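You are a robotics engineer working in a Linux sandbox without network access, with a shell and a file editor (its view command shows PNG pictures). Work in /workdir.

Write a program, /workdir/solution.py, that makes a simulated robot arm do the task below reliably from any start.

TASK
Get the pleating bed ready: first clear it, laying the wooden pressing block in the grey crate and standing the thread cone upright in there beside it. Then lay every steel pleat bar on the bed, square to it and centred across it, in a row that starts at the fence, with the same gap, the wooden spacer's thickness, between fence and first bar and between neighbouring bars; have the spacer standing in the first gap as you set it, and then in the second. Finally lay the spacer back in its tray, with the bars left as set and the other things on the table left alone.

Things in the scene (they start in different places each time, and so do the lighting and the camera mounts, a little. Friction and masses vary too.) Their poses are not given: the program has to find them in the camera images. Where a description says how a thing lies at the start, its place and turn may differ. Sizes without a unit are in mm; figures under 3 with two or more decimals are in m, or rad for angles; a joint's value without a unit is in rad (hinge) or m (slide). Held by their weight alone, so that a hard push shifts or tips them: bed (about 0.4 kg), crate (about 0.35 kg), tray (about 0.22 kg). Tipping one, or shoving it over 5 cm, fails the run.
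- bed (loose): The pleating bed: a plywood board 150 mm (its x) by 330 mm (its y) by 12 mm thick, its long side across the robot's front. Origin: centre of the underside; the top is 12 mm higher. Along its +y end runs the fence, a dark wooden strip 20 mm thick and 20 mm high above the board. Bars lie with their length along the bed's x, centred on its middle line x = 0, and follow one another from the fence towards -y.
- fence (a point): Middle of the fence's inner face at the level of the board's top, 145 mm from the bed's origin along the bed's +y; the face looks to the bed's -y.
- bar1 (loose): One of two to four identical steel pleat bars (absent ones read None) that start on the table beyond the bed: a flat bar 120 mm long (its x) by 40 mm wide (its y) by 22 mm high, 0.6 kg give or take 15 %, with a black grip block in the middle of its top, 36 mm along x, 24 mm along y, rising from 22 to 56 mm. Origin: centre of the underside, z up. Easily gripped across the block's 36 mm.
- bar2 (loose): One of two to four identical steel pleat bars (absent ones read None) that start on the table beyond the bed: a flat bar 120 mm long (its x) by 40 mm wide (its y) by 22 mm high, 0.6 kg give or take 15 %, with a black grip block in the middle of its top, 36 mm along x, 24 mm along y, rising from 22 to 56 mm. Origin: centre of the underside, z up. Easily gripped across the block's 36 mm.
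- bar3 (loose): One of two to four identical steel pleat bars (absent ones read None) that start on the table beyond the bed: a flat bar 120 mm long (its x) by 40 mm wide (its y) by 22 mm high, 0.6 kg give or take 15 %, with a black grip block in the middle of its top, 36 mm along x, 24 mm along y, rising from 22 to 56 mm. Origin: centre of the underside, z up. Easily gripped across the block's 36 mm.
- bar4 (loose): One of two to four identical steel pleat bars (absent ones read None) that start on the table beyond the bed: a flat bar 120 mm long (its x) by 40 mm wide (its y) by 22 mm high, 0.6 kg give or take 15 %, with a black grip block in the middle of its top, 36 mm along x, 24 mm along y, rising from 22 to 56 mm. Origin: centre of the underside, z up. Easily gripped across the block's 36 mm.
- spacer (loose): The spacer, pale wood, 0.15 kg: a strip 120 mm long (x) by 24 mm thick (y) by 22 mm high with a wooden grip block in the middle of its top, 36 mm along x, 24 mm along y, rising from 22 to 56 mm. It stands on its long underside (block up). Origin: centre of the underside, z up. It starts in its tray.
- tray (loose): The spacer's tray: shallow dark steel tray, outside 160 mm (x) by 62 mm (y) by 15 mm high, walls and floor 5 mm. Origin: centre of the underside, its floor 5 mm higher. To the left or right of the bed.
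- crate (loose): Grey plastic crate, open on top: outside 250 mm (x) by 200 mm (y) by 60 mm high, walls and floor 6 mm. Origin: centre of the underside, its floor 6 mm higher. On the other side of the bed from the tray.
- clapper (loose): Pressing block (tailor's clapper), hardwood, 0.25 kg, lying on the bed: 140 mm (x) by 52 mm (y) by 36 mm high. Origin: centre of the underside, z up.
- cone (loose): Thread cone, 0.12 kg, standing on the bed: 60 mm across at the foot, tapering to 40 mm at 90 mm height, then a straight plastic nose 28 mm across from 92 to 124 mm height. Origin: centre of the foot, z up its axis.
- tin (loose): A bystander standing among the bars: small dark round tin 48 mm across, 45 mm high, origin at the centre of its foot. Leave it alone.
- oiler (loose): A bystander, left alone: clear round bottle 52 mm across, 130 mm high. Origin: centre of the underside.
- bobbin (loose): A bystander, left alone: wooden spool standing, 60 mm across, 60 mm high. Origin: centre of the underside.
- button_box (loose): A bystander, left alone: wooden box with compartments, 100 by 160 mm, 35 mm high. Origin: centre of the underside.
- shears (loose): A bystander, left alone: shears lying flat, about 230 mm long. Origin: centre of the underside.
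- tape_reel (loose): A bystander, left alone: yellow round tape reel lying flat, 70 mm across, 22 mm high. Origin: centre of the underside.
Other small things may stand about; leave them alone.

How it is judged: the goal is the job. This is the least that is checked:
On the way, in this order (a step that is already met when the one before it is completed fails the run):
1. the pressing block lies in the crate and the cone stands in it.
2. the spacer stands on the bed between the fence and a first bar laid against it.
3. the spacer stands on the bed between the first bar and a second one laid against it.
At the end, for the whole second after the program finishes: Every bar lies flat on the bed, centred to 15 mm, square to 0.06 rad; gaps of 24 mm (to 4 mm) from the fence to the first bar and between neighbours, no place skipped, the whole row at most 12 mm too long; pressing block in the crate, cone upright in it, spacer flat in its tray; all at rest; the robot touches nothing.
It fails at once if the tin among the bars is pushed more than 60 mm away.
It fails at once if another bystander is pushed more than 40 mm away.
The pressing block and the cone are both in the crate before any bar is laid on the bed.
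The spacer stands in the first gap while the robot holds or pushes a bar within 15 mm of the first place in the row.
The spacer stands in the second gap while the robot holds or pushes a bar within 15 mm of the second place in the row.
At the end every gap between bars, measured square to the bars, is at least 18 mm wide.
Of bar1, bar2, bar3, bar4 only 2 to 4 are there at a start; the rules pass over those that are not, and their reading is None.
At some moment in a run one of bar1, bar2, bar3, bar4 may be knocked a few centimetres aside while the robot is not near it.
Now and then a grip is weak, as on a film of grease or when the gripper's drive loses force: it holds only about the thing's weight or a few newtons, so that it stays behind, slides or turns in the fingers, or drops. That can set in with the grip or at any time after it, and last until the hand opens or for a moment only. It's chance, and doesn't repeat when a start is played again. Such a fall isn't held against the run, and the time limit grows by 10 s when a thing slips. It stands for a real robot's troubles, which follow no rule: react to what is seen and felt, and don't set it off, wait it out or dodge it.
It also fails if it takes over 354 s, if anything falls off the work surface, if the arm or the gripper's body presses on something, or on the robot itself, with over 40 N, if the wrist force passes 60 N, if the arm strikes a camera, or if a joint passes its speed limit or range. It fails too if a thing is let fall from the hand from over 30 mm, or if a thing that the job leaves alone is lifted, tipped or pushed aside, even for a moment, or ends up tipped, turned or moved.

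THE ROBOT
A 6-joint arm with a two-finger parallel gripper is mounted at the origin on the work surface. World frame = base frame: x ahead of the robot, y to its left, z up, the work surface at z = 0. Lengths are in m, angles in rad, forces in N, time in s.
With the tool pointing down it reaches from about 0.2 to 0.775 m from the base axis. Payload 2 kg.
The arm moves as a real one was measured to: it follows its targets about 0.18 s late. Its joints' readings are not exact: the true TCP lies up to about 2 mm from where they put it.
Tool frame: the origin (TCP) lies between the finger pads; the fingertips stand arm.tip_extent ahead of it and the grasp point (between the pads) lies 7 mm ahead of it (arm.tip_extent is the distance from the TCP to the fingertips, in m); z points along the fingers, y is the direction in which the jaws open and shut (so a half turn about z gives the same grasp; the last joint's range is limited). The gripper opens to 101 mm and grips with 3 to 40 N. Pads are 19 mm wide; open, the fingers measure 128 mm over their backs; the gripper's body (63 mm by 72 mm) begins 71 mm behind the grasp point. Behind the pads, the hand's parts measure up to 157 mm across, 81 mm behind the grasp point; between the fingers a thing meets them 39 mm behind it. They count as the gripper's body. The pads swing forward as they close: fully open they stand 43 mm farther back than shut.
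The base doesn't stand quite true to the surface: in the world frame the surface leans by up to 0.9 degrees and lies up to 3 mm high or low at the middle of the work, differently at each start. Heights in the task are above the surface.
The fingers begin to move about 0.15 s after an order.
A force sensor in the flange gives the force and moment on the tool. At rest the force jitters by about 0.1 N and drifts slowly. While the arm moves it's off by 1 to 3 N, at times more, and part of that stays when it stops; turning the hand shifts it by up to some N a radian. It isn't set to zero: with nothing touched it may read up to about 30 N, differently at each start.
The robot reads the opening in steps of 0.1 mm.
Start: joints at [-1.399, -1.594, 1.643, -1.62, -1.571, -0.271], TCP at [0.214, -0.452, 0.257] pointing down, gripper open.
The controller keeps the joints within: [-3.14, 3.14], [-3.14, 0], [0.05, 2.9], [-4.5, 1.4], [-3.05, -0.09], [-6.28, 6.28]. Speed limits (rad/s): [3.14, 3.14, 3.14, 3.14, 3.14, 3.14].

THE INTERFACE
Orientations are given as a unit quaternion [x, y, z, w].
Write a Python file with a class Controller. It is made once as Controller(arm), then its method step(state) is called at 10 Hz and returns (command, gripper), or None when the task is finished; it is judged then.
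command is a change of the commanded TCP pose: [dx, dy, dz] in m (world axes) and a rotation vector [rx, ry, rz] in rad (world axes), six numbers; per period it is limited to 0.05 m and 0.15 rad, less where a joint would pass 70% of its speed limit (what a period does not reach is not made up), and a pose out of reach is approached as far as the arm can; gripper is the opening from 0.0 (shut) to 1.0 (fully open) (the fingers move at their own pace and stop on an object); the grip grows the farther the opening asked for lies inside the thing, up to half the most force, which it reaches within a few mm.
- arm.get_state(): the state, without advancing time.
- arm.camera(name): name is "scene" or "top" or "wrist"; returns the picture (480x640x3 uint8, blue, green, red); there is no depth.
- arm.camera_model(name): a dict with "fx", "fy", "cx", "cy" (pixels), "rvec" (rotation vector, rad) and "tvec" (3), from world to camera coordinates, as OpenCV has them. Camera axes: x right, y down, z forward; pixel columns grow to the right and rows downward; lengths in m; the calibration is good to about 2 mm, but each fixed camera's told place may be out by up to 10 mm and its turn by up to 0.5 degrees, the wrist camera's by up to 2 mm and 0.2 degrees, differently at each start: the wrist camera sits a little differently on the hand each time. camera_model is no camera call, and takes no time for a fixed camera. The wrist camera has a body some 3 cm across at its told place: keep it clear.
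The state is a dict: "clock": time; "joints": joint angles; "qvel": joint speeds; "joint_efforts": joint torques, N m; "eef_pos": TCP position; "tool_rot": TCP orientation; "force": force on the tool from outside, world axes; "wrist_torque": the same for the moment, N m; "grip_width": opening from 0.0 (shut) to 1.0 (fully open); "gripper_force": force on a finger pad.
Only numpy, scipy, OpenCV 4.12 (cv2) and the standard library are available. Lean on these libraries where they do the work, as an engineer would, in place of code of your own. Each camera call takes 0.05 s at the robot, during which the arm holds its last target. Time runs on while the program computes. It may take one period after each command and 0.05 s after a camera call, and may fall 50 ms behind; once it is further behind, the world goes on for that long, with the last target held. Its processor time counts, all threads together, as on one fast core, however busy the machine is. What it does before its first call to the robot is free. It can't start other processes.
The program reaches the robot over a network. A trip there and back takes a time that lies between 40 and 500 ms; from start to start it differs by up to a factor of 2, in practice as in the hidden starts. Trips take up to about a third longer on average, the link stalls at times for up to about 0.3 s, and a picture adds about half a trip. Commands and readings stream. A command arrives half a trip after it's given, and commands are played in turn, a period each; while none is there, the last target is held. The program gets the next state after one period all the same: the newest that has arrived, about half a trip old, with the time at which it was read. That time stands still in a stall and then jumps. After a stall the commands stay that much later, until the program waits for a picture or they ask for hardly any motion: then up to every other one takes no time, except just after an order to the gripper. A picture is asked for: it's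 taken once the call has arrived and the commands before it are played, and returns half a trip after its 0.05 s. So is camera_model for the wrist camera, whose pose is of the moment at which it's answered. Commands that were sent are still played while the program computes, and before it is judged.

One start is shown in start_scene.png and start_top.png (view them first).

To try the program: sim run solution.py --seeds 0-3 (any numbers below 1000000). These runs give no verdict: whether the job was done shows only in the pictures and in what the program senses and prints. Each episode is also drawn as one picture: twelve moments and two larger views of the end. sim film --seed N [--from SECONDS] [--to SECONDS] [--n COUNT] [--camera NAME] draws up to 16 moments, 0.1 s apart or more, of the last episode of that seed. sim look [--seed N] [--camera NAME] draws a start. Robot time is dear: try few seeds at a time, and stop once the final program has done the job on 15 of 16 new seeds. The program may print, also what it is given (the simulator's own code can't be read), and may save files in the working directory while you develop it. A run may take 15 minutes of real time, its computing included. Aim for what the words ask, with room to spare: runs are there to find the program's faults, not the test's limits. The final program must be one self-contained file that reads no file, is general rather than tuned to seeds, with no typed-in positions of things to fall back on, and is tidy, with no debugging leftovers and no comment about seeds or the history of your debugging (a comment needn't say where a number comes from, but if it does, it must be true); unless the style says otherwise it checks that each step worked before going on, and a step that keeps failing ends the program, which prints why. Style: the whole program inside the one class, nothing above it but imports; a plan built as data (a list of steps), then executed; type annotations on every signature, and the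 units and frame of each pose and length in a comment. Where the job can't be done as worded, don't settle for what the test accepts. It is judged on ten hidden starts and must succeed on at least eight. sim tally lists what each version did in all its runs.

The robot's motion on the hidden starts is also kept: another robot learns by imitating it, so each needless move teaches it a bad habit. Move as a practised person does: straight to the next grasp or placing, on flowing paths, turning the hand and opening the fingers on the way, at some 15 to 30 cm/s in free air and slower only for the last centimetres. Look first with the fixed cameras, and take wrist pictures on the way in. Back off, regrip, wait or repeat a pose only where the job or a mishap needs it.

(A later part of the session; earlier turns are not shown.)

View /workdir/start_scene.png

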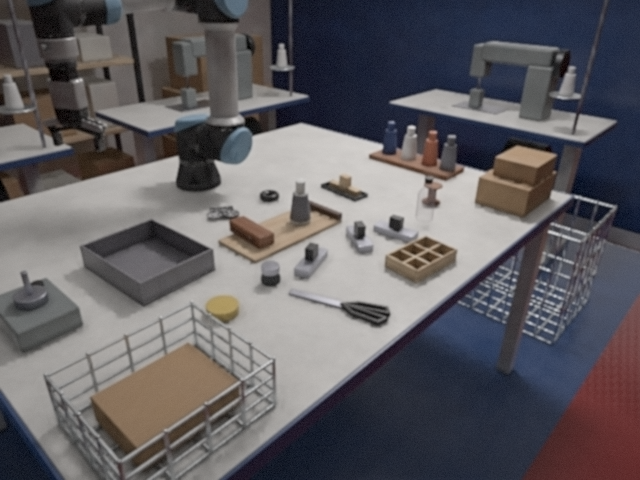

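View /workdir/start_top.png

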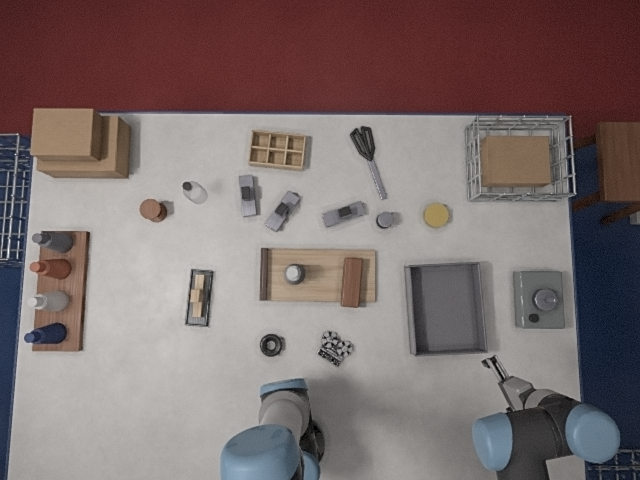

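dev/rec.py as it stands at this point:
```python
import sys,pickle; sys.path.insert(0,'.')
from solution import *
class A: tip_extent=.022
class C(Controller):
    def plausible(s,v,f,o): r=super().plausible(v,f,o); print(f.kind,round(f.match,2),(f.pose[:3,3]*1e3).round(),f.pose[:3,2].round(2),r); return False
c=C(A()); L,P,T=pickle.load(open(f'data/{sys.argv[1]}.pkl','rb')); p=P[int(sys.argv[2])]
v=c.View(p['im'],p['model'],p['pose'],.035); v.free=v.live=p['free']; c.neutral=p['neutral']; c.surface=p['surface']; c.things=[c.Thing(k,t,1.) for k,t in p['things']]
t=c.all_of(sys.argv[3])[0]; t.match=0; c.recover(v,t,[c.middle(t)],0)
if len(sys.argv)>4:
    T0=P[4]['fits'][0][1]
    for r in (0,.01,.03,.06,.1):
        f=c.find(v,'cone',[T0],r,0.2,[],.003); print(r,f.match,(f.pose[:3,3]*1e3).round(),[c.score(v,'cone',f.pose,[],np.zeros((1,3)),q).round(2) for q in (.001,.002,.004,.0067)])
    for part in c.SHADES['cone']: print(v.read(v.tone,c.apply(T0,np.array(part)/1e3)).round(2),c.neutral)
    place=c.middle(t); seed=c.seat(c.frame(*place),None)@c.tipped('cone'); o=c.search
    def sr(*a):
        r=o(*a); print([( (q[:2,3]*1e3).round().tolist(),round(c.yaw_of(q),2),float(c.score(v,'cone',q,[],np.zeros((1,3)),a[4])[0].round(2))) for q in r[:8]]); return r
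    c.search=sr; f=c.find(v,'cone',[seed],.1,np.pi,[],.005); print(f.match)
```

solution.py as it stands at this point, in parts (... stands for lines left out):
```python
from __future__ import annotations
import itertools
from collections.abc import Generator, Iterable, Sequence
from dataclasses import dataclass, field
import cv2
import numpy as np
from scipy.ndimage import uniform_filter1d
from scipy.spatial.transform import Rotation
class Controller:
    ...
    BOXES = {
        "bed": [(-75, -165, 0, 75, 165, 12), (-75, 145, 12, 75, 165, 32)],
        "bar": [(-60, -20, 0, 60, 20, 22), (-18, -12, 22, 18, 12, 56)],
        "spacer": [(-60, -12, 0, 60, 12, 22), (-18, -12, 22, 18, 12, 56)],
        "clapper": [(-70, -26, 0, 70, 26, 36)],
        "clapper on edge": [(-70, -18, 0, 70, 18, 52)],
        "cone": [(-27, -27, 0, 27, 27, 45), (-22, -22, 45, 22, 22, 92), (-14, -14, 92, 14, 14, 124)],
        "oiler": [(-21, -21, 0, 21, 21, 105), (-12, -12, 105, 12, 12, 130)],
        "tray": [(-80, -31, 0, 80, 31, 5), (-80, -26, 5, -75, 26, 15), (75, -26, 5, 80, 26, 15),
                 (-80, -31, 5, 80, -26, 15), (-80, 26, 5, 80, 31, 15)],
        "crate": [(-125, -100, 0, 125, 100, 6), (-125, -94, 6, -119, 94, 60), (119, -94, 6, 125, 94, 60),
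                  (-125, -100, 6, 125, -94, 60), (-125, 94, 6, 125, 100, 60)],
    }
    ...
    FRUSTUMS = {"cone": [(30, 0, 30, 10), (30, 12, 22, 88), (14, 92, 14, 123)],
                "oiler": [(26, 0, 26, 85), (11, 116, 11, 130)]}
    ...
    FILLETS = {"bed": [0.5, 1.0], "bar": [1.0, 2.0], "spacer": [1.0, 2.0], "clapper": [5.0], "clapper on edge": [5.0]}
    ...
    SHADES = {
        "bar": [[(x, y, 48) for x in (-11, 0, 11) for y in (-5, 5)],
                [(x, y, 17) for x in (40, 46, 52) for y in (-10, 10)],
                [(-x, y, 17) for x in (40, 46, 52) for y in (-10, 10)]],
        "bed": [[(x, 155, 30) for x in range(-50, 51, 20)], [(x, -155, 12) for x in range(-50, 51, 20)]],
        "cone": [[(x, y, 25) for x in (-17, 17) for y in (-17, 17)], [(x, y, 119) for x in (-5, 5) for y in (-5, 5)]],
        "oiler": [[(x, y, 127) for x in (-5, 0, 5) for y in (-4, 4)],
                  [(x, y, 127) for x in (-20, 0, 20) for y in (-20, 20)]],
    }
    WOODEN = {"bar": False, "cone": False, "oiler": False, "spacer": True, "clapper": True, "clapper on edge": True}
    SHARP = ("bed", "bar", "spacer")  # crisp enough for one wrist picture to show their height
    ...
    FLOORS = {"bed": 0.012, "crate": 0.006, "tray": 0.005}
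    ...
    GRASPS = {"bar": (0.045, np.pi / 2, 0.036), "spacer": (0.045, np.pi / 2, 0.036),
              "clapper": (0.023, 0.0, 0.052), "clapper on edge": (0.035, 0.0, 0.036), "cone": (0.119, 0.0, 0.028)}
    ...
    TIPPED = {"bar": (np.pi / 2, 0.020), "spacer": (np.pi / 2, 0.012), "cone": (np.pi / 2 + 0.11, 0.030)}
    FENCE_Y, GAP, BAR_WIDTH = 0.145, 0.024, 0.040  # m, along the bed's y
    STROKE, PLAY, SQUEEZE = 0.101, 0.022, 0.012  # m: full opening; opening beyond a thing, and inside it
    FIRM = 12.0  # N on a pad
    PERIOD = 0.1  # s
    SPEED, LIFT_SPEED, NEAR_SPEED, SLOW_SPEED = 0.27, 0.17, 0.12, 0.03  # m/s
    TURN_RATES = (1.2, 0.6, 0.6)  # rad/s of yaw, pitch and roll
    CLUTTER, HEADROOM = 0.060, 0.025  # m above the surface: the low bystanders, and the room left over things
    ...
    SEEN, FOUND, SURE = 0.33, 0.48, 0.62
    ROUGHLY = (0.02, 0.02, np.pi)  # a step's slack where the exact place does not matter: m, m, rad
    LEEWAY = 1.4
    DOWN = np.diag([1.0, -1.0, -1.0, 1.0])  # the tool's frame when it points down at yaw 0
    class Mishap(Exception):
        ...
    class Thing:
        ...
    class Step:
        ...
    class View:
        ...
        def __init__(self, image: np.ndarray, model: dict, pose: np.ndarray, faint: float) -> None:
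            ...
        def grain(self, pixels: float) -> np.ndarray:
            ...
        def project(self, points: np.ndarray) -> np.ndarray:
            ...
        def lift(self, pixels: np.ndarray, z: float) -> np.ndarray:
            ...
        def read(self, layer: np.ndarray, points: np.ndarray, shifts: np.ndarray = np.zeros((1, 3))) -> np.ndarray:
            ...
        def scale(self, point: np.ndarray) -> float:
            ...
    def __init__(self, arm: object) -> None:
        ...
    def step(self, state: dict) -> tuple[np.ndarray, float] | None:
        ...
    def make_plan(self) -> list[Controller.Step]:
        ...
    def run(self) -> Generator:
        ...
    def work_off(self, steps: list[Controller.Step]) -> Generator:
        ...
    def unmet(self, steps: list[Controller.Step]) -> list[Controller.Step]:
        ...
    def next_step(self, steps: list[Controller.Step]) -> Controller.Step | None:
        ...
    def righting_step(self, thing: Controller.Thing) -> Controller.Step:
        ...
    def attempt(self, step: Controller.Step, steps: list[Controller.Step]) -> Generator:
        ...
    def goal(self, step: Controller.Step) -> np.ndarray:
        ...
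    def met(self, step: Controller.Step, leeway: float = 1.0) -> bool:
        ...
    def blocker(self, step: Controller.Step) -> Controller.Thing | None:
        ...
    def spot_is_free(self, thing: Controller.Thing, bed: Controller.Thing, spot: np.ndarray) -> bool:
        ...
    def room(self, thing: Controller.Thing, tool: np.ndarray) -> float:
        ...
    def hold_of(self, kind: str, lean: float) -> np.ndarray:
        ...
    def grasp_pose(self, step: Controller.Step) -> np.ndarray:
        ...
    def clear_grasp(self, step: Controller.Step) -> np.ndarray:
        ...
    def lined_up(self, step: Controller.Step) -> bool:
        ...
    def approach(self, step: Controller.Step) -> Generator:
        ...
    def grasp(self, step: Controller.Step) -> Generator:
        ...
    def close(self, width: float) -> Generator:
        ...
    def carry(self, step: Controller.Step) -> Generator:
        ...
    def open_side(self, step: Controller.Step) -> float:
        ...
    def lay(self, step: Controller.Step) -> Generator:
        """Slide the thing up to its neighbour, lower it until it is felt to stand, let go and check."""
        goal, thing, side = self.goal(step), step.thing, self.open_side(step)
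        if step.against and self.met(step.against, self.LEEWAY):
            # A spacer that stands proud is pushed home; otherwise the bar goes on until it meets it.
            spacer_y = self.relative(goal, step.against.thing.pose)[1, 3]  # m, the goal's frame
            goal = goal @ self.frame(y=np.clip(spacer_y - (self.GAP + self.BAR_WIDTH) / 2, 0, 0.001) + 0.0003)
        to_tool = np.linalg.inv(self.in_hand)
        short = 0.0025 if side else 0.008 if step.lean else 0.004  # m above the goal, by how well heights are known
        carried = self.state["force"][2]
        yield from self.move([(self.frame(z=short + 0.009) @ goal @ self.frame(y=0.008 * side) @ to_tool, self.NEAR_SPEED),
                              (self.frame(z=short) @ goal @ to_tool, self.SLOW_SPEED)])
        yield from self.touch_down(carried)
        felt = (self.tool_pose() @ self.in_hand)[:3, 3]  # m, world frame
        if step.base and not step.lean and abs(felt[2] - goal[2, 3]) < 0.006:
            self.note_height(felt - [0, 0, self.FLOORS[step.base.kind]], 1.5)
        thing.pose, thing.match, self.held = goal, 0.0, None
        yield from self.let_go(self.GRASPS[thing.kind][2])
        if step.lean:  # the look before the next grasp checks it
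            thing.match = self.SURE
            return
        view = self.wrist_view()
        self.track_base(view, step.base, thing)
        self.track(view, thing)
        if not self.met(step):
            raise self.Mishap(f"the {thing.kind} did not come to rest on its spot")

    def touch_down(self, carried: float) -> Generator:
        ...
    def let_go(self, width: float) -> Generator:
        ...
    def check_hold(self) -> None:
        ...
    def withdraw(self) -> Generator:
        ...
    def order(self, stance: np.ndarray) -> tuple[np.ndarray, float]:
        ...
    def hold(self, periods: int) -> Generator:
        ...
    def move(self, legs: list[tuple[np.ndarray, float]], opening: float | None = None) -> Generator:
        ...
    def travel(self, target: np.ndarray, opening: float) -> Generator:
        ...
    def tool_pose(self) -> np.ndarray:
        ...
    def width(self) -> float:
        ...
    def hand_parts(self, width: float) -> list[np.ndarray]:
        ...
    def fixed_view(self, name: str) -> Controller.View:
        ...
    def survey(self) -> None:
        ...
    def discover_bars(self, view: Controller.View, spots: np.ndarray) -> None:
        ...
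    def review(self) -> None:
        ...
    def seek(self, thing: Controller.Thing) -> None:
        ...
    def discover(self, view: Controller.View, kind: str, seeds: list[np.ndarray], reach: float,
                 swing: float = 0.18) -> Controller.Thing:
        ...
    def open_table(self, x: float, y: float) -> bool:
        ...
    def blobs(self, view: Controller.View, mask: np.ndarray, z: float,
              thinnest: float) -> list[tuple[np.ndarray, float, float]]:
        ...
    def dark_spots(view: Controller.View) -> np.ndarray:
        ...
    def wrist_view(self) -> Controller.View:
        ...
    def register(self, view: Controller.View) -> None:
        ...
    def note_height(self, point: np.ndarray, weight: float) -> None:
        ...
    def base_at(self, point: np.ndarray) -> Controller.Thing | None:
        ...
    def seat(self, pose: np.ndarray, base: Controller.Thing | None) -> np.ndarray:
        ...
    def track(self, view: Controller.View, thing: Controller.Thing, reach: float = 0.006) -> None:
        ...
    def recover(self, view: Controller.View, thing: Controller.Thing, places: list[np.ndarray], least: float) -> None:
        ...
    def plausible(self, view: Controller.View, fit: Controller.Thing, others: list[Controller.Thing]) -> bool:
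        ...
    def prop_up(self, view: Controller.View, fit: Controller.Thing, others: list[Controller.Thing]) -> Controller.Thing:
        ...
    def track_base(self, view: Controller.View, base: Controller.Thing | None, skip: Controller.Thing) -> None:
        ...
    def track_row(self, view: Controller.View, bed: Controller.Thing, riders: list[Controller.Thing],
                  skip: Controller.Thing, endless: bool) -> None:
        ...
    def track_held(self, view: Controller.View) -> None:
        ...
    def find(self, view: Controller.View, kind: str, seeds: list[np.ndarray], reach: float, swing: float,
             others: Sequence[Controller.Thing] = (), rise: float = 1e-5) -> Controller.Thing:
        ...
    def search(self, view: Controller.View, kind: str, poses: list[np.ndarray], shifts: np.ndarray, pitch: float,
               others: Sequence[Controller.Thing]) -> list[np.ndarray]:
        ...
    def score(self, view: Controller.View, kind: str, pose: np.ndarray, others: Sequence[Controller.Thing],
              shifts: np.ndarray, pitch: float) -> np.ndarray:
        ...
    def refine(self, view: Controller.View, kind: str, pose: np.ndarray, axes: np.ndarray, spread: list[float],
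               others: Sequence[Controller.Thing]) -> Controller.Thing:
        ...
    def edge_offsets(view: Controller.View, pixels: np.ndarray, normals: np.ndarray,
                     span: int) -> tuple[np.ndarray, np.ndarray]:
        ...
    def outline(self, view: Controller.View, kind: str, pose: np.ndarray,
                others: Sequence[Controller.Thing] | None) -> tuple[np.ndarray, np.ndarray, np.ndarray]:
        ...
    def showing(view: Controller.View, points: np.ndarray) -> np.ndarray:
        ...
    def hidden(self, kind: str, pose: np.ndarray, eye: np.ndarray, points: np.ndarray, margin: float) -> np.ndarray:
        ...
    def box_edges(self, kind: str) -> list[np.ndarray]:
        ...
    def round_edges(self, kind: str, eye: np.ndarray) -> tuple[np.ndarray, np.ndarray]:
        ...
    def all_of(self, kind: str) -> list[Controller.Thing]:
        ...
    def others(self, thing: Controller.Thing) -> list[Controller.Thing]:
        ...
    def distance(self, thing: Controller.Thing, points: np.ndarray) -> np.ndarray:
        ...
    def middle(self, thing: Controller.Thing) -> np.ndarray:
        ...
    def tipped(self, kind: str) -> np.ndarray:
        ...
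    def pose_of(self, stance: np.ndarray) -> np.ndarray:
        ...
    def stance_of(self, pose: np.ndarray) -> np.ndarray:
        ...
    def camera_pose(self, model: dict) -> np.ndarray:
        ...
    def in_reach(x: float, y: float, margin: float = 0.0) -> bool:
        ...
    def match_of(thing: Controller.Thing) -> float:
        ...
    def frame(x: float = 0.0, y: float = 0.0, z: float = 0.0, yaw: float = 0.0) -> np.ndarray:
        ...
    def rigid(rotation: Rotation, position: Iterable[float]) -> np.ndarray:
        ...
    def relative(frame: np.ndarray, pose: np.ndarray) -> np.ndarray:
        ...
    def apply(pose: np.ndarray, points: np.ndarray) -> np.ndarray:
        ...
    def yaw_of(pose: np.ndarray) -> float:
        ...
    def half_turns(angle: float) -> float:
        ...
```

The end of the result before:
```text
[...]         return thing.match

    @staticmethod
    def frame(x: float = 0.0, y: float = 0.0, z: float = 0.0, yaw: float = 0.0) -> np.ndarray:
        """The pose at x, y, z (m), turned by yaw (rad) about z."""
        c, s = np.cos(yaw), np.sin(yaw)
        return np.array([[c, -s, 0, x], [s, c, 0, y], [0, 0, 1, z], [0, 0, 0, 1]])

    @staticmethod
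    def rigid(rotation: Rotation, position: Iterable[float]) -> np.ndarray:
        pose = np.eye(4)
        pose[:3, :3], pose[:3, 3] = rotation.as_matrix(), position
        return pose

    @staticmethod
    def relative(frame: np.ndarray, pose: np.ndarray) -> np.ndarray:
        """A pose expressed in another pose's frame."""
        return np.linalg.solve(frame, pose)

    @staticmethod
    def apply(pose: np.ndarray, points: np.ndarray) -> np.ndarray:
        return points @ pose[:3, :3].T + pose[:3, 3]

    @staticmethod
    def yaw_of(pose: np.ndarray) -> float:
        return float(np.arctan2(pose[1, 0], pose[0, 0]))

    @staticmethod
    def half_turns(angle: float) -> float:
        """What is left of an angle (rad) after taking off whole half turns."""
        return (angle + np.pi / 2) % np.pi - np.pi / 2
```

```bash
cd /workdir && sed -n '708,897p' solution.py; cat dev/ed.py; cat dev/go.py; sim tally | tail -30
```

```text

    def register(self, view: Controller.View) -> None:
        """Correct the top camera's place, and all it has found, by where the wrist camera sees the bed."""
        bed = self.all_of("bed")[0]
        seen = self.find(view, "bed", [bed.pose], 0.03, 0.03, self.others(bed), rise=0.003)
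        self.correction = self.frame(*seen.pose[:3, 3] - bed.pose[:3, 3])
        for thing in self.things:
            thing.pose = self.correction @ thing.pose
        bed.pose = seen.pose
        self.note_height(bed.pose[:3, 3], 1.0)

    def note_height(self, point: np.ndarray, weight: float) -> None:
        """Refit the surface's plane with one more point on it (world frame, m), favouring a small lean."""
        self.heights.append(np.r_[point, weight])
        x, y, z, weights = np.array(self.heights).T
        rows = np.vstack([np.c_[x * weights, y * weights, weights], 0.15 * np.eye(3)[:2]])
        self.surface = np.linalg.lstsq(rows, np.r_[z * weights, 0, 0], rcond=None)[0]

    def base_at(self, point: np.ndarray) -> Controller.Thing | None:
        """What a thing at a world position (m) lies on; None for the work surface."""
        for base in self.things:
            if base.kind in self.FLOORS:
                if np.all(np.abs(self.apply(np.linalg.inv(base.pose), point)[:2]) < self.boxes[base.kind][0, 1, :2]):
                    return base
        return None

    def seat(self, pose: np.ndarray, base: Controller.Thing | None) -> np.ndarray:
        """The pose (world frame, m) at the same place and yaw that stands on the base, or on the surface."""
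        x, y = pose[:2, 3]
        if base:
            x, y, _ = self.apply(np.linalg.inv(base.pose), np.array([x, y, base.pose[2, 3]]))
            return base.pose @ self.frame(x, y, self.FLOORS[base.kind], self.yaw_of(pose) - self.yaw_of(base.pose))
        lean = Rotation.from_rotvec([self.surface[1], -self.surface[0], 0])
        return self.rigid(lean, [x, y, self.surface @ [x, y, 1]]) @ self.frame(yaw=self.yaw_of(pose))

    def track(self, view: Controller.View, thing: Controller.Thing, reach: float = 0.006) -> None:
        """Measure a resting thing anew, searching within reach (m), and farther if it is not plainly there."""
        base = None if thing.kind in self.FLOORS else self.base_at(thing.pose[:3, 3])
        upright = thing.pose[2, 2] > np.cos(0.06)
        expected, others = self.seat(thing.pose, base) if upright else thing.pose, self.others(thing)
        sharp = thing.kind in self.SHARP
        charted = not upright or min(np.linalg.norm(point[:2] - expected[:2, 3]) for point in self.heights) < 0.14
        rise = 0.003 if not charted else 0.001 if thing.kind == "bed" else 0.0015 if sharp else 0.0003  # m
        seen = self.find(view, thing.kind, [expected], 0.0, 0.0, others, rise)
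        for radius in sorted({reach, 0.06}):
            if radius == reach or seen.match < self.SURE:
                swing = 0.0 if thing.kind == "cone" and upright else radius * (2 if thing.kind in self.FLOORS else 12)
                moved = self.find(view, thing.kind, [expected], radius, swing, others, rise)
                # The farther off a fit is, the more clearly it has to be the better one.
                if moved.match > seen.match + 0.02 + 2 * np.linalg.norm(moved.pose[:2, 3] - seen.pose[:2, 3]):
                    seen = moved
        # A poor fit close by confirms a place known to the millimetre, but does not improve on it.
        close = np.linalg.norm(seen.pose[:2, 3] - expected[:2, 3]) < 0.006
        elsewhere = seen.match >= self.FOUND and (thing.kind in self.FLOORS or self.plausible(view, seen, others))
        thing.match = seen.match if close or elsewhere else 0.0
        if thing.match >= (self.SURE if close and reach <= 0.01 else self.FOUND):
            thing.pose = seen.pose
        if thing.match >= self.SURE and upright and (sharp or not charted):
            shown = self.outline(view, thing.kind, seen.pose, others)[0].mean(axis=0)  # m, world frame
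            x, y, _ = self.apply(np.linalg.inv(seen.pose), shown)  # m, own frame
            below = np.array([x, y, -self.FLOORS[base.kind] if base else 0.0])
            self.note_height(self.apply(seen.pose, below), 1.0 if sharp else 0.7)

    def recover(self, view: Controller.View, thing: Controller.Thing, places: list[np.ndarray], least: float) -> None:
        """Look round some world positions (m) for a fallen thing: upright, on its side, or propped on something."""
        others = [t for t in self.things if t is not thing]
        kinds = [kind for kind in self.GRASPS if kind.split()[0] == thing.kind.split()[0]]
        # The ways it can lie: as what solid, in what pose on the ground (m), and the swing to search (rad).
        ways = [(kind, np.eye(4), 0.0 if kind == "cone" else np.pi / 2) for kind in kinds]
        ways += [(kind, self.tipped(kind), np.pi) for kind in kinds if kind in self.TIPPED]
        fits = []
        for place, (kind, attitude, swing) in itertools.product(places, ways):
            near = [t for t in others if self.distance(t, place[None])[0] < 0.15]
            seed = self.seat(self.frame(*place), self.base_at(place)) @ attitude
            rough = self.find(view, kind, [seed], 0.1, swing, near, 0.005)
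            seed = self.seat(rough.pose @ np.linalg.inv(attitude), self.base_at(self.middle(rough))) @ attitude
            fits.append(self.find(view, kind, [seed], 0.008, 0.0, near, 0.0005))
        for flat in sorted(fits, key=self.match_of)[-2:]:
            fits.append(self.prop_up(view, flat, [t for t in self.others(flat) if t is not thing]))
            fits[-1].match -= 0.1  # its extra freedom flatters it
        for fit in fits:
            if fit.match > max(thing.match + 0.02, least) and self.plausible(view, fit, others):
                thing.kind, thing.pose, thing.match = fit.kind, fit.pose, fit.match

    def plausible(self, view: Controller.View, fit: Controller.Thing, others: list[Controller.Thing]) -> bool:
        """Whether a fit is in reach, mostly in view, resting on something, and not sunk into bed, crate or tray."""
        if not self.in_reach(*self.middle(fit)[:2]):
            return False
        points = self.apply(fit.pose, self.edges[fit.kind][0])
        ground = np.min(points[:, 2] - np.c_[points[:, :2], np.ones(len(points))] @ self.surface)  # m
        gaps = [self.distance(t, points).min() for t in others]  # m
        sunk = min([ground] + [self.distance(fit, self.apply(t.pose, self.edges[t.kind][0])).min()
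                               for t in others if t.kind in self.FLOORS])  # m
        in_view = len(self.showing(view, points)) > 0.5 * len(points)
        return in_view and min([ground] + gaps) < 0.007 and sunk > -0.007

    def prop_up(self, view: Controller.View, fit: Controller.Thing, others: list[Controller.Thing]) -> Controller.Thing:
        """Improve a flat fit by tilting and raising it, in ever finer steps."""
        for pitch in (0.004, 0.004, 0.004, 0.002, 0.002, 0.002, 0.001):  # m
            pivot = self.frame(*self.middle(fit))
            poses = [pivot @ self.rigid(Rotation.from_rotvec(25 * pitch * np.array(axis)), np.zeros(3))
                     @ self.relative(pivot, fit.pose) for axis in itertools.product((-1, 0, 1), repeat=3)]
            shifts = np.mgrid[-3:4, -3:4, -2:5:2].reshape(3, -1).T * pitch
            fit = self.Thing(fit.kind, self.search(view, fit.kind, poses, shifts, pitch, others)[0])
        return self.refine(view, fit.kind, fit.pose, np.eye(3), [0.003] * 3 + [0.05] * 3, others)

    def track_base(self, view: Controller.View, base: Controller.Thing | None, skip: Controller.Thing) -> None:
        """Measure a base, and on the bed the things under the camera except for one; the rest moves along."""
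        if not base:
            return
        riders = [t for t in self.things
                  if t.kind in self.GRASPS and t is not self.held and self.base_at(t.pose[:3, 3]) is base]
        before = base.pose
        self.track(view, base, 0.01)
        fence = self.apply(before, np.array([[0, self.FENCE_Y + 0.004, 0.032]]))  # m, world frame
        endless = base.kind == "bed" and not len(self.showing(view, fence))
        if endless:  # the long edges alone show a shove sideways, but not a fine turn or the place lengthwise
            shove = self.relative(before, base.pose)  # m, bed frame
            shoved = abs(shove[0, 3]) > 0.004 or abs(self.yaw_of(shove)) > 0.025
            base.pose = base.pose @ self.frame(y=-shove[1, 3]) if shoved else self.seat(before, None)
        for thing in riders:
            thing.pose = base.pose @ self.relative(before, thing.pose)
        if base.kind == "bed":
            self.track_row(view, base, riders, skip, endless)

    def track_row(self, view: Controller.View, bed: Controller.Thing, riders: list[Controller.Thing],
                  skip: Controller.Thing, endless: bool) -> None:
        """Measure the part of the row that is in plain view. Only gaps seen in this one picture may change."""
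        plain = [t for t in riders if t is not skip and self.relative(self.tool_pose(), t.pose)[0, 3] > 0
                 and view.read(view.free, self.apply(t.pose, self.edges[t.kind][0])).mean() > 0.8]
        places = {t: self.relative(bed.pose, t.pose)[1, 3] for t in riders} | {bed: self.FENCE_Y}  # m, the bed's y
        slides = {} if endless else {bed: 0.0}  # m along the bed's y
        for thing in plain:
            self.track(view, thing)
            slides[thing] = self.relative(bed.pose, thing.pose)[1, 3] - places[thing]
        for thing, y in places.items():
            _, slide = min(((abs(places[t] - y), slides[t]) for t in slides), default=(0.0, 0.0))
            if thing not in slides and abs(slide) < (0.0025 if thing is bed else 0.008):  # more is a knock
                thing.pose = self.frame(*slide * bed.pose[:3, 1]) @ thing.pose

    def track_held(self, view: Controller.View) -> None:
        """Measure how the thing sits in the hand: as it was gripped, slid down, or swung between the pads."""
        thing, tool = self.held, self.tool_pose()
        axes, turns = tool[:3, :3], np.linspace(-0.06, 0.06, 5)
        sharp = thing.kind in self.SHARP
        gripped = np.mgrid[-4:5, -4:5, -4:5:2] if sharp else np.mgrid[-4:5, -4:5, 0:1]  # mm, tool frame
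        slid = np.mgrid[-6:6:9j, -3:3:5j, -3:27:13j]  # mm, tool frame
        # Each case: a tool axis, angles about it (rad), shifts, spread of the swing (rad), handicap in the match.
        cases = [("z", turns, gripped, 0.004, 0.0), ("z", turns, slid, 0.004, 0.02 if sharp else 0.06),
                 ("y", np.linspace(-0.6, 0.6, 13), slid, 0.1, 0.15)]
        fits = []
        for axis, angles, shifts, swing, handicap in cases:
            poses = [tool @ self.rigid(Rotation.from_euler(axis, a), np.zeros(3)) @ self.in_hand for a in angles]
            for pose in self.search(view, thing.kind, poses, shifts.reshape(3, -1).T @ axes.T / 1000, 0.001, [])[:2]:
                spread = [0.003, 0.003, 0.002 if sharp else 0.0003, 0.004, swing, 0.03]  # m and rad, tool frame
                fits.append(self.refine(view, thing.kind, pose, axes, spread, []))
                fits[-1].match -= handicap
        thing.pose = max(fits, key=self.match_of).pose
        self.in_hand = self.relative(tool, thing.pose)

    # ---------------------------------------------------------------- matching a solid to a picture

    def find(self, view: Controller.View, kind: str, seeds: list[np.ndarray], reach: float, swing: float,
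             others: Sequence[Controller.Thing] = (), rise: float = 1e-5) -> Controller.Thing:
        """The best match within reach (m) and swing (rad) of the seed poses, whose height is good to rise (m)."""
        if not seeds:
            return self.Thing(kind, np.eye(4))
        finest = max(0.001, 1 / view.scale(seeds[0][:3, 3]))  # m
        pitch = max(min(reach / 15, 0.008), finest)  # m
        ticks = np.arange(-round(reach / pitch), round(reach / pitch) + 1) * pitch
        fine = pitch < 1.5 * finest
        levels = np.linspace(-2, 2, 5) * rise if fine and reach and rise > 0.001 else [0.0]
        shifts = np.stack(np.meshgrid(ticks, ticks, levels), axis=-1).reshape(-1, 3)
        turn = 1.5 * pitch / np.abs(self.boxes[kind]).max()  # rad
        poses = [self.frame(*seed[:3, 3], n * turn) @ self.frame(*-seed[:3, 3]) @ seed
                 for seed in seeds for n in range(-round(swing / turn), round(swing / turn) + 1)]
        fits = []
        for pose in self.search(view, kind, poses, shifts, pitch, others)[:4 if reach > 0.01 else 1]:
            if fine:
                fits.append(self.refine(view, kind, pose, np.eye(3), [0.003, 0.003, rise, 1e-4, 1e-4, 0.05], others))
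            else:
                fits.append(self.find(view, kind, [pose], 1.2 * pitch, min(0.6 * turn, swing), others, rise))
        return max(fits, key=self.match_of)

    def search(self, view: Controller.View, kind: str, poses: list[np.ndarray], shifts: np.ndarray, pitch: float,
               others: Sequence[Controller.Thing]) -> list[np.ndarray]:
        """Each pose at its best shift (world frame, m; about pitch apart), the best match first."""
        scores = np.array([self.score(view, kind, pose, others, shifts, pitch) for pose in poses])
        return [self.frame(*shifts[scores[n].argmax()]) @ poses[n] for n in np.argsort(-scores.max(axis=1))]

import re
class Ed:
    def __init__(s): s.t=open('/workdir/solution.py').read()
    def rep(s,a,b):
        assert s.t.count(a)==1,(s.t.count(a),a); s.t=s.t.replace(a,b)
    def fn(s,name,new,ind=4):
        p=' '*ind
        m=re.search(r'(?ms)^(%s@staticmethod\n)?%sdef %s\(.*?\n(?=\n {0,%d}\S|\Z)'%(p,p,name,ind),s.t); assert m,name
        s.t=s.t[:m.start()]+(new.strip('\n')+'\n' if new else '')+s.t[m.end()+(0 if new else 1):]
    def save(s): open('/workdir/solution.py','w').write(s.t)
import sys,subprocess,re,os
seeds=sys.argv[1]; v='v' in sys.argv[2:]
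src=open('solution.py').read()+open('dev/wrap.py').read().replace('__V__',str(v)).replace('__DUMP__','50' if 'd' in sys.argv[2:] else '100000')
for a in sys.argv[2:]:
    if a.endswith('.py'): src+=open(a).read()
open('dev/run.py','w').write(src)
t=subprocess.run(['sim','run','dev/run.py','--seeds',seeds],capture_output=True,text=True); t=t.stdout+t.stderr
for blk in re.split(r'(?m)^(?=seed \d+:)',t):
    m=re.match(r'seed (\d+):.*?KEY (\d+)',blk,re.S)
    if m: os.rename(f'data/k_{m[2]}.pkl',f'data/r{m[1]}.pkl')
print(re.sub(r'(?m)^ *(KEY \d+|printed:)\n','',t).replace("(forces smoothed over 0.04 s; joint_speed as a share of its limit)",""))
versions 1-2: 50 runs
version 3, dev/run.py: 1 runs, on seeds 4; peak wrist force 20 N, highest fall 0 mm, largest shift of a thing to be left alone 0 mm
version 4, dev/run.py: 1 runs, on seeds 0; peak wrist force 28 N, highest fall 0 mm, largest shift of a thing to be left alone 0 mm
version 5, dev/run.py: 4 runs, on seeds 1-4; peak wrist force 18 N, highest fall 0 mm, largest shift of a thing to be left alone 0 mm
version 6, dev/run.py: 4 runs, on seeds 0,4,37,42; peak wrist force 61 N, highest fall 0 mm, largest shift of a thing to be left alone 0 mm
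version 7, dev/run.py: 1 runs, on seeds 42; peak wrist force 23 N, highest fall 0 mm, largest shift of a thing to be left alone 0 mm
version 8, dev/run.py: 4 runs, on seeds 0,5-6,42; peak wrist force 35 N, highest fall 0 mm, largest shift of a thing to be left alone 0 mm
version 9, dev/run.py: 2 runs, on seeds 1,8; peak wrist force 65 N, highest fall 34 mm, largest shift of a thing to be left alone 23 mm
version 10, dev/run.py: 4 runs, on seeds 1,8-9,11; peak wrist force 34 N, highest fall 62 mm, largest shift of a thing to be left alone 23 mm
version 11, dev/run.py: 2 runs, on seeds 1,9; peak wrist force 16 N, highest fall 61 mm, largest shift of a thing to be left alone 4 mm
version 12, dev/run.py: 1 runs, on seeds 14; peak wrist force 17 N, highest fall 0 mm, largest shift of a thing to be left alone 0 mm
version 13, dev/run.py: 1 runs, on seeds 8; peak wrist force 13 N, highest fall 0 mm, largest shift of a thing to be left alone 23 mm
version 14, dev/run.py: 6 runs, on seeds 7,10,12-15; peak wrist force 26 N, highest fall 33 mm, largest shift of a thing to be left alone 8 mm
The program as it stands hasn't run.
```

```bash
cd /workdir && ls; ls -t /tmp/bash_jobs.*/ | head -3; grep -l "left alone" /tmp/bash_jobs.*/*/stdout 2>/dev/null | xargs ls -t | head -4 | while read f; do echo == $f; grep -E "^seed|left alone|fall|slip" $f | cut -c1-400 | head -30; done
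```

```text
data
dev
o.txt
pics
solution.py
start_scene.png
start_top.png
9d2adf41c913
== dev
== data
== pics
== solution.py
            thing.pose, thing.match = self.frame(*0.15 * velocity) @ thing.pose, 0.0  # it flies on as it falls
            raise self.Mishap(f"the {thing.kind} slipped out of the fingers")
            self.stance = self.stance_of(tool)  # at rest, any sag or shortfall is taken into the next move
        """Look round some world positions (m) for a fallen thing: upright, on its side, or propped on something."""
grep: dev: Is a directory
grep: data: Is a directory
grep: pics: Is a directory
```

```bash
cd /workdir && cat o.txt | cut -c1-300 | head -60; ls data pics | head -120; cat dev/wrap.py; sim --help; sim tally --help
```

```text
seed 24: ran (2.25 s)
  peaks (forces smoothed over 0.04 s; joint_speed as a share of its limit): {'wrist_N': 0.03, 'joint_speed': 0.0}
  printed:
    KEY 1799218434146986
seed 25: ran (2.29 s)
  peaks (forces smoothed over 0.04 s; joint_speed as a share of its limit): {'wrist_N': 0.03, 'joint_speed': 0.0}
  printed:
    KEY 1799218434349515
seed 26: ran (1.98 s)
  peaks (forces smoothed over 0.04 s; joint_speed as a share of its limit): {'wrist_N': 0.02, 'joint_speed': 0.0}
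  printed:
    KEY 1799218434028647
seed 27: ran (2.17 s)
  peaks (forces smoothed over 0.04 s; joint_speed as a share of its limit): {'wrist_N': 0.03, 'joint_speed': 0.0}
  printed:
    KEY 1799218434086142
seed 28: ran (2.29 s)
  peaks (forces smoothed over 0.04 s; joint_speed as a share of its limit): {'wrist_N': 0.02, 'joint_speed': 0.0}
  printed:
    KEY 1799218438558260
seed 29: ran (1.97 s)
  peaks (forces smoothed over 0.04 s; joint_speed as a share of its limit): {'wrist_N': 0.03, 'joint_speed': 0.0}
  printed:
    KEY 1799218438509922
seed 30: ran (2.13 s)
  peaks (forces smoothed over 0.04 s; joint_speed as a share of its limit): {'wrist_N': 0.02, 'joint_speed': 0.0}
  printed:
    KEY 1799218438526970
seed 31: ran (2.33 s)
  peaks (forces smoothed over 0.04 s; joint_speed as a share of its limit): {'wrist_N': 0.02, 'joint_speed': 0.0}
  printed:
    KEY 1799218439369645
seed 32: ran (2.38 s)
  peaks (forces smoothed over 0.04 s; joint_speed as a share of its limit): {'wrist_N': 0.03, 'joint_speed': 0.0}
  printed:
    KEY 1799218443217142
seed 33: ran (2.04 s)
  peaks (forces smoothed over 0.04 s; joint_speed as a share of its limit): {'wrist_N': 0.02, 'joint_speed': 0.0}
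  printed:
    KEY 1799218443163741
seed 34: ran (2.23 s)
  peaks (forces smoothed over 0.04 s; joint_speed as a share of its limit): {'wrist_N': 0.02, 'joint_speed': 0.0}
  printed:
    KEY 1799218443241644
seed 35: ran (2.33 s)
  peaks (forces smoothed over 0.04 s; joint_speed as a share of its limit): {'wrist_N': 0.04, 'joint_speed': 0.0}
  printed:
    KEY 1799218443907592
seed 36: ran (2.14 s)
  peaks (forces smoothed over 0.04 s; joint_speed as a share of its limit): {'wrist_N': 0.03, 'joint_speed': 0.0}
  printed:
    KEY 1799218447854774
seed 37: ran (2.2 s)
  peaks (forces smoothed over 0.04 s; joint_speed as a share of its limit): {'wrist_N': 0.03, 'joint_speed': 0.0}
  printed:
    KEY 1799218447815551
seed 38: ran (2.11 s)
  peaks (forces smoothed over 0.04 s; joint_speed as a share of its limit): {'wrist_N': 0.03, 'joint_speed': 0.0}
  printed:
    KEY 1799218447880546
data:
b0.pkl
b1.pkl
b2.pkl
b3.pkl
b37.pkl
b4.pkl
b42.pkl
b5.pkl
b6.pkl
i1.pkl
i8.pkl
j1.pkl
j11.pkl
j8.pkl
j9.pkl
m0.pkl
r0.pkl
r1.pkl
r10.pkl
r11.pkl
r12.pkl
r13.pkl
r14.pkl
r15.pkl
r2.pkl
r3.pkl
r37.pkl
r4.pkl
r42.pkl
r5.pkl
r6.pkl
r7.pkl
r8.pkl
r9.pkl
r9999.pkl
s0.pkl
s1.pkl
s10.pkl
s11.pkl
s12.pkl
s13.pkl
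s14.pkl
s15.pkl
s16.pkl
s17.pkl
s18.pkl
s19.pkl
s2.pkl
s20.pkl
s21.pkl
s22.pkl
s23.pkl
s24.pkl
s25.pkl
s26.pkl
s27.pkl
s28.pkl
s29.pkl
s3.pkl
s30.pkl
s31.pkl
s32.pkl
s33.pkl
s34.pkl
s35.pkl
s36.pkl
s37.pkl
s38.pkl
s39.pkl
s4.pkl
s40.pkl
s41.pkl
s42.pkl
s43.pkl
s44.pkl
s45.pkl
s46.pkl
s47.pkl
s5.pkl
s6.pkl
s7.pkl
s8.pkl
s9.pkl

pics:
a.jpg
a.png
b.jpg
b.png
film_27_4.png
film_28_0.png
film_32_1.png
film_32_2.png
film_32_3.png
film_32_4.png
film_60_0.png
film_60_37.png
film_60_4.png
film_60_42.png
film_61_42.png
film_65_0.png
film_65_42.png
film_65_5.png
film_65_6.png
film_67_1.png
film_67_8.png
film_71_1.png
film_71_11.png
film_71_8.png
film_71_9.png
film_73_1.png
film_73_9.png
film_74_14.png
film_75_8.png
film_81_10.png
film_81_12.png
film_81_13.png
film_81_14.png
film_81_15.png

import pickle, time, traceback
Base = Controller
VERBOSE = __V__
class Spy:
    def __init__(s,a,c): s.a=a; s.c=c; s.tip_extent=a.tip_extent; s.camera_model=a.camera_model; s.get_state=a.get_state
    def camera(s,n): s.im=s.a.camera(n); return s.im
class Controller(Base):
    def __init__(self, arm):
        super().__init__(Spy(arm,self)); self.L=[]; self.P=[]; self.phase=''; self.T=[]
    def say(self,*a):
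        t=' '.join(str(x) for x in a); self.T.append('%.1f '%self.state['clock']+t)
        if VERBOSE: print(self.T[-1])
    def step(self,s):
        try: r=super().step(s)
        except Exception: print(traceback.format_exc()); r=None
        self.L.append((s,self.stance.copy(),self.opening,self.phase,self.held and self.held.kind))
        if r is None or len(self.L)%__DUMP__==0 or getattr(self,'dirty',0):
            self.dirty=0
            if not hasattr(self,'key'): self.key='%d'%(time.time()*1e6); print('KEY',self.key)
            pickle.dump((self.L,self.P,self.T),open('/workdir/data/k_%s.pkl'%self.key,'wb'))
        return r
    def keep(self,v,m):
        self.P.append(dict(t=self.state['clock'],im=self.arm.im,pose=v.pose,model=m,free=v.free,phase=self.phase,fits=[],neutral=getattr(self,'neutral',None),
            things=[(t.kind,t.pose.copy()) for t in self.things],state=self.state,surface=self.surface)); return v
    def wrist_view(self):
        v=self.keep(super().wrist_view(),self.wrist_model); return v
    def fixed_view(self,n): return self.keep(super().fixed_view(n),self.arm.camera_model(n))
    def recover(self,v,t,*a):
        self.dirty=1; t0=time.process_time(); m=t.match; super().recover(v,t,*a); self.say('   RECOVER',t.kind,'%.2f->%.2f'%(m,t.match),(t.pose[:3,3]*1e3).round(1),'tilt %.2f'%np.arccos(t.pose[2,2]),'cpu %.2f'%(time.process_time()-t0)); self.P[-1]['fits'].append((t.kind,t.pose.copy(),t.match))
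    def review(self):
        bed=self.all_of('bed')[0]; R=[self.relative(bed.pose,b.pose) for b in self.all_of('bar')]
        print('   wrist gaps',(-np.diff([.165]+[r[1,3] for r in R])*1e3-40).round(1),'x',np.round([r[0,3]*1e3 for r in R],1),'yaw',np.round([self.half_turns(self.yaw_of(r)) for r in R],3))
        self.rec=[]; self.depth=0; super().review(); r=[t for t in self.rec if t.kind in('bed','bar')]; self.rec=None; self.P[-1]['fits']=[(t.kind,t.pose,t.match) for t in r[::2]]
        print('   top gaps',(-np.diff([.165]+[self.relative(r[0].pose,b.pose)[1,3] for b in r[2::2]])*1e3-40).round(1))
    rec=None; depth=0
    def find(self,*a,**k):
        self.depth+=1; r=super().find(*a,**k); self.depth-=1
        if self.rec is not None and not self.depth: self.rec.append(r)
        return r
    def attempt(self,step,*a):
        self.phase=step.name; self.say('==',step.name,'lag %.2f'%self.lag,(self.surface*1e3).round(1))
        yield from super().attempt(step,*a)
        e=self.relative(self.goal(step),step.thing.pose)
        self.say('   result',(e[:3,3]*1e3).round(1),'%.3f'%self.half_turns(self.yaw_of(e)))
    def track(self,v,t,*a,**k):
        b=t.pose; t0=time.process_time(); r=super().track(v,t,*a,**k); e=self.relative(b,t.pose)
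        self.say('   track',t.kind,'%.2f'%t.match,(e[:3,3]*1e3).round(1),'%.3f'%self.yaw_of(e),'cpu %.2f'%(time.process_time()-t0)); self.P[-1]['fits'].append((t.kind,t.pose.copy(),t.match)); return r
    def track_held(self,v):
        t=self.held; b=t.pose; t0=time.process_time(); r=super().track_held(v); e=self.relative(b,t.pose)
        self.say('   held',t.kind,'%.2f'%t.match,(e[:3,3]*1e3).round(1),Rotation.from_matrix(e[:3,:3]).as_rotvec().round(3),'settle %.1f'%(1e3*np.linalg.norm(self.state['eef_pos']-self.stance[:3])),'cpu %.2f'%(time.process_time()-t0)); self.P[-1]['fits'].append((t.kind,t.pose.copy(),t.match)); return r
    def touch_down(self,*a):
        z=self.stance[2]; yield from super().touch_down(*a); self.say('   touch after %.1f'%((z-self.state['eef_pos'][2])*1e3))
usage: sim [-h] {run,look,film,tally} ...

positional arguments:
  {run,look,film,tally}

options:
  -h, --help            show this help message and exit
usage: sim tally [-h] [program]

positional arguments:
  program

options:
  -h, --help  show this help message and exit
```

```bash
cd /workdir/dev && cat > e1.py <<'E'
from ed import Ed
e=Ed()
e.rep("pitch = max(min(reach / 15, 0.008), finest)  # m","pitch = max(min(reach / 15, 0.004 if kind in self.GRASPS else 0.008), finest)  # m")
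e.rep("(self.GAP + self.BAR_WIDTH) / 2, 0, 0.001) + 0.0003)","(self.GAP + self.BAR_WIDTH) / 2, 0, 0.0008))")
e.save()
E
python3 e1.py; cd ..; export OMP_NUM_THREADS=1; (python3 dev/rec.py j1 5 cone > /tmp/a.txt 2>&1 &) ; python3 dev/t1.py 2>&1 | tail -52; cat /tmp/a.txt
```

```bash
cd /workdir && python3 dev/go.py 10,12,13,15
```

```text
0 1.39 bed 0.88 | clapper 0.82 | cone 0.85 | spacer 0.74 | tray 0.72 | crate 0.80 | oiler 0.76 | bar 0.68 0.67 0.62 0.56 0.26 0.26  4
1 1.17 bed 0.87 | clapper 0.85 | cone 0.79 | spacer 0.79 | tray 0.87 | crate 0.86 | oiler 0.77 | bar 0.67 0.64 0.23 0.22 0.22 0.20  2
2 1.41 bed 0.86 | clapper 0.82 | cone 0.77 | spacer 0.73 | tray 0.92 | crate 0.82 | oiler 0.77 | bar 0.78 0.74 0.49 0.26 0.22 0.22  3
3 1.55 bed 0.81 | clapper 0.70 | cone 0.85 | spacer 0.73 | tray 0.81 | crate 0.76 | oiler 0.75 | bar 0.67 0.67 0.63 0.62 0.26 0.22  4
4 1.10 bed 0.88 | clapper 0.84 | cone 0.85 | spacer 0.76 | tray 0.86 | crate 0.84 | oiler 0.73 | bar 0.72 0.69 0.67 0.65 0.32 0.23  4
5 1.37 bed 0.86 | clapper 0.75 | cone 0.80 | spacer 0.72 | tray 0.88 | crate 0.75 | oiler 0.78 | bar 0.78 0.76 0.24 0.22 0.20 0.20  2
6 1.10 bed 0.90 | clapper 0.84 | cone 0.81 | spacer 0.78 | tray 0.80 | crate 0.82 | oiler 0.76 | bar 0.62 0.61 0.61 0.61 0.22 0.22  4
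7 1.47 bed 0.89 | clapper 0.77 | cone 0.83 | spacer 0.70 | tray 0.83 | crate 0.84 | oiler 0.74 | bar 0.70 0.63 0.46 0.25 0.22 0.21 [0.42] 3
8 1.06 bed 0.89 | clapper 0.71 | cone 0.87 | spacer 0.67 | tray 0.83 | crate 0.78 | oiler 0.80 | bar 0.72 0.69 0.23 0.22 0.21 0.20  2
9 1.17 bed 0.87 | clapper 0.83 | cone 0.73 | spacer 0.72 | tray 0.89 | crate 0.78 | oiler 0.74 | bar 0.76 0.57 0.37 0.30 0.22 0.18 [0.15] 2
10 1.15 bed 0.85 | clapper 0.79 | cone 0.86 | spacer 0.71 | tray 0.74 | crate 0.78 | oiler 0.71 | bar 0.78 0.70 0.70 0.23 0.21 0.21  3
11 0.95 bed 0.89 | clapper 0.74 | cone 0.78 | spacer 0.76 | tray 0.91 | crate 0.85 | oiler 0.74 | bar 0.65 0.63 0.30 0.20 0.18 0.18  2
12 1.44 bed 0.89 | clapper 0.83 | cone 0.86 | spacer 0.75 | tray 0.91 | crate 0.76 | oiler 0.67 | bar 0.63 0.55 0.54 0.33 0.30 0.30 [0.06, 0.2] 3
13 1.42 bed 0.86 | clapper 0.82 | cone 0.81 | spacer 0.63 | tray 0.68 | crate 0.78 | oiler 0.72 | bar 0.65 0.64 0.50 0.30 0.24 0.24 [0.15] 3
14 1.43 bed 0.85 | clapper 0.76 | cone 0.77 | spacer 0.83 | tray 0.89 | crate 0.82 | oiler 0.78 | bar 0.64 0.62 0.60 0.55 0.29 0.25  4
15 0.87 bed 0.88 | clapper 0.81 | cone 0.81 | spacer 0.80 | tray 0.75 | crate 0.80 | oiler 0.75 | bar 0.70 0.51 0.50 0.24 0.18 0.17  3
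16 1.14 bed 0.89 | clapper 0.78 | cone 0.77 | spacer 0.80 | tray 0.88 | crate 0.74 | oiler 0.75 | bar 0.65 0.64 0.61 0.57 0.25 0.23  4
17 1.24 bed 0.85 | clapper 0.77 | cone 0.82 | spacer 0.75 | tray 0.91 | crate 0.76 | oiler 0.78 | bar 0.75 0.66 0.47 0.23 0.22 0.21 [0.45] 3
18 1.21 bed 0.87 | clapper 0.76 | cone 0.82 | spacer 0.75 | tray 0.90 | crate 0.85 | oiler 0.75 | bar 0.71 0.69 0.31 0.23 0.21 0.20 [0.19] 2
19 0.93 bed 0.82 | clapper 0.80 | cone 0.84 | spacer 0.71 | tray 0.81 | crate 0.82 | oiler 0.75 | bar 0.68 0.57 0.30 0.26 0.22 0.18  2
20 1.26 bed 0.83 | clapper 0.85 | cone 0.86 | spacer 0.72 | tray 0.76 | crate 0.82 | oiler 0.78 | bar 0.72 0.70 0.69 0.63 0.23 0.19  4
21 1.14 bed 0.87 | clapper 0.80 | cone 0.78 | spacer 0.75 | tray 0.88 | crate 0.73 | oiler 0.76 | bar 0.61 0.58 0.29 0.28 0.27 0.25  2
22 1.54 bed 0.86 | clapper 0.80 | cone 0.79 | spacer 0.73 | tray 0.79 | crate 0.85 | oiler 0.75 | bar 0.73 0.66 0.62 0.53 0.32 0.22  4
23 1.12 bed 0.89 | clapper 0.80 | cone 0.86 | spacer 0.76 | tray 0.84 | crate 0.75 | oiler 0.83 | bar 0.67 0.61 0.31 0.26 0.23 0.23 [0.13] 2
24 1.31 bed 0.87 | clapper 0.84 | cone 0.86 | spacer 0.66 | tray 0.78 | crate 0.74 | oiler 0.70 | bar 0.66 0.64 0.34 0.18 0.18 0.18 [0.18] 2
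25 1.21 bed 0.88 | clapper 0.77 | cone 0.75 | spacer 0.78 | tray 0.84 | crate 0.78 | oiler 0.70 | bar 0.62 0.61 0.26 0.26 0.25 0.23  2
26 1.01 bed 0.83 | clapper 0.68 | cone 0.83 | spacer 0.81 | tray 0.87 | crate 0.79 | oiler 0.80 | bar 0.71 0.67 0.58 0.34 0.23 0.22 [0.07] 3
27 1.46 bed 0.91 | clapper 0.84 | cone 0.76 | spacer 0.76 | tray 0.81 | crate 0.85 | oiler 0.76 | bar 0.64 0.55 0.31 0.28 0.26 0.26 [0.1] 2
28 1.50 bed 0.89 | clapper 0.79 | cone 0.73 | spacer 0.74 | tray 0.81 | crate 0.82 | oiler 0.74 | bar 0.71 0.69 0.67 0.63 0.29 0.24  4
29 1.42 bed 0.88 | clapper 0.85 | cone 0.74 | spacer 0.72 | tray 0.79 | crate 0.75 | oiler 0.71 | bar 0.70 0.64 0.23 0.22 0.22 0.20  2
30 1.25 bed 0.88 | clapper 0.81 | cone 0.82 | spacer 0.73 | tray 0.83 | crate 0.73 | oiler 0.73 | bar 0.63 0.58 0.55 0.47 0.26 0.24 [0.54] 4
31 1.11 bed 0.89 | clapper 0.80 | cone 0.85 | spacer 0.76 | tray 0.87 | crate 0.80 | oiler 0.65 | bar 0.64 0.64 0.63 0.61 0.33 0.26  4
32 1.26 bed 0.85 | clapper 0.82 | cone 0.81 | spacer 0.72 | tray 0.89 | crate 0.81 | oiler 0.73 | bar 0.69 0.58 0.27 0.27 0.21 0.19  2
33 1.01 bed 0.85 | clapper 0.80 | cone 0.81 | spacer 0.74 | tray 0.75 | crate 0.81 | oiler 0.76 | bar 0.69 0.64 0.63 0.24 0.21 0.21  3
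34 0.97 bed 0.89 | clapper 0.72 | cone 0.80 | spacer 0.74 | tray 0.79 | crate 0.73 | oiler 0.78 | bar 0.68 0.61 0.59 0.53 0.24 0.24  4
35 0.75 bed 0.82 | clapper 0.76 | cone 0.77 | spacer 0.72 | tray 0.87 | crate 0.71 | oiler 0.73 | bar 0.65 0.62 0.24 0.22 0.21 0.21  2
36 1.52 bed 0.90 | clapper 0.80 | cone 0.77 | spacer 0.71 | tray 0.82 | crate 0.79 | oiler 0.82 | bar 0.59 0.59 0.57 0.51 0.35 0.26  4
37 1.36 bed 0.86 | clapper 0.81 | cone 0.73 | spacer 0.72 | tray 0.79 | crate 0.81 | oiler 0.79 | bar 0.72 0.60 0.49 0.45 0.30 0.27 [0.49] 4
38 1.33 bed 0.89 | clapper 0.86 | cone 0.73 | spacer 0.81 | tray 0.84 | crate 0.81 | oiler 0.75 | bar 0.64 0.63 0.35 0.24 0.22 0.22 [0.14] 2
39 1.29 bed 0.83 | clapper 0.74 | cone 0.73 | spacer 0.74 | tray 0.87 | crate 0.84 | oiler 0.77 | bar 0.80 0.69 0.24 0.23 0.22 0.21  2
40 1.46 bed 0.87 | clapper 0.79 | cone 0.72 | spacer 0.74 | tray 0.81 | crate 0.79 | oiler 0.79 | bar 0.81 0.60 0.52 0.35 0.28 0.28 [0.12] 3
41 1.08 bed 0.89 | clapper 0.84 | cone 0.77 | spacer 0.78 | tray 0.80 | crate 0.77 | oiler 0.77 | bar 0.74 0.72 0.70 0.63 0.30 0.30  4
42 1.31 bed 0.86 | clapper 0.84 | cone 0.78 | spacer 0.74 | tray 0.76 | crate 0.79 | oiler 0.75 | bar 0.69 0.66 0.64 0.63 0.31 0.23  4
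43 1.25 bed 0.80 | clapper 0.82 | cone 0.73 | spacer 0.76 | tray 0.78 | crate 0.76 | oiler 0.74 | bar 0.77 0.70 0.26 0.23 0.22 0.21  2
44 1.27 bed 0.83 | clapper 0.81 | cone 0.77 | spacer 0.72 | tray 0.73 | crate 0.76 | oiler 0.73 | bar 0.64 0.55 0.24 0.21 0.20 0.19  2
45 1.34 bed 0.86 | clapper 0.78 | cone 0.71 | spacer 0.75 | tray 0.83 | crate 0.87 | oiler 0.74 | bar 0.65 0.64 0.21 0.21 0.20 0.19  2
46 1.34 bed 0.86 | clapper 0.78 | cone 0.78 | spacer 0.73 | tray 0.78 | crate 0.75 | oiler 0.80 | bar 0.80 0.78 0.77 0.72 0.25 0.24  4
47 1.25 bed 0.81 | clapper 0.83 | cone 0.82 | spacer 0.67 | tray 0.80 | crate 0.82 | oiler 0.76 | bar 0.68 0.55 0.29 0.24 0.24 0.22  2
cone 0.16 [330. -54.  -0.] [-0. -0.  1.] True
cone 0.5 [ 315. -152.   30.] [ 0.17  0.98 -0.11] True
cone 0.09 [328. -56. -11.] [ 0.16 -0.    0.99] False
cone 0.48 [ 314. -153.   25.] [ 0.16  0.98 -0.14] False
```

```text
seed 10: ran (77.42 s, 3.7 s of it while the program computed)
  peaks : {'wrist_N': 15.7, 'joint_speed': 0.26}
       wrist gaps [23.4 24.6 24.4] x [1.6 1.3 0.8] yaw [ 0.006  0.007 -0.001]
       top gaps [23.6 23.5 22.9]
    Done: the bed is ready.
seed 12: ran (75.53 s, 4.72 s of it while the program computed)
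  peaks : {'wrist_N': 14.12, 'joint_speed': 0.25}
       wrist gaps [24.7 24.5 24.4] x [1.1 1.  0.1] yaw [-0.001  0.004 -0.004]
       top gaps [24.4 23.7 22.6]
    Done: the bed is ready.
seed 13: ran (82.75 s, 4.2 s of it while the program computed)
  peaks : {'wrist_N': 18.63, 'joint_speed': 0.28}
    46.4 s, spacer into gap 2: the spacer slipped out of the fingers.
       wrist gaps [23.9 24.6 25. ] x [1.1 1.2 0.3] yaw [-0.001  0.002  0.002]
       top gaps [23.2 24.2 24.9]
    Done: the bed is ready.
seed 15: ran (73.53 s, 3.43 s of it while the program computed)
  peaks : {'wrist_N': 17.56, 'joint_speed': 0.41}
       wrist gaps [24.3 24.8 24. ] x [0.9 1.2 0.6] yaw [-0.003  0.005  0.   ]
       top gaps [22.9 24.1 23.1]
    Done: the bed is ready.
seed 10 drawn, picture: /workdir/pics/film_85_10.png
seed 12 drawn, picture: /workdir/pics/film_85_12.png
seed 13 drawn, picture: /workdir/pics/film_85_13.png
seed 15 drawn, picture: /workdir/pics/film_85_15.png
4 run
```

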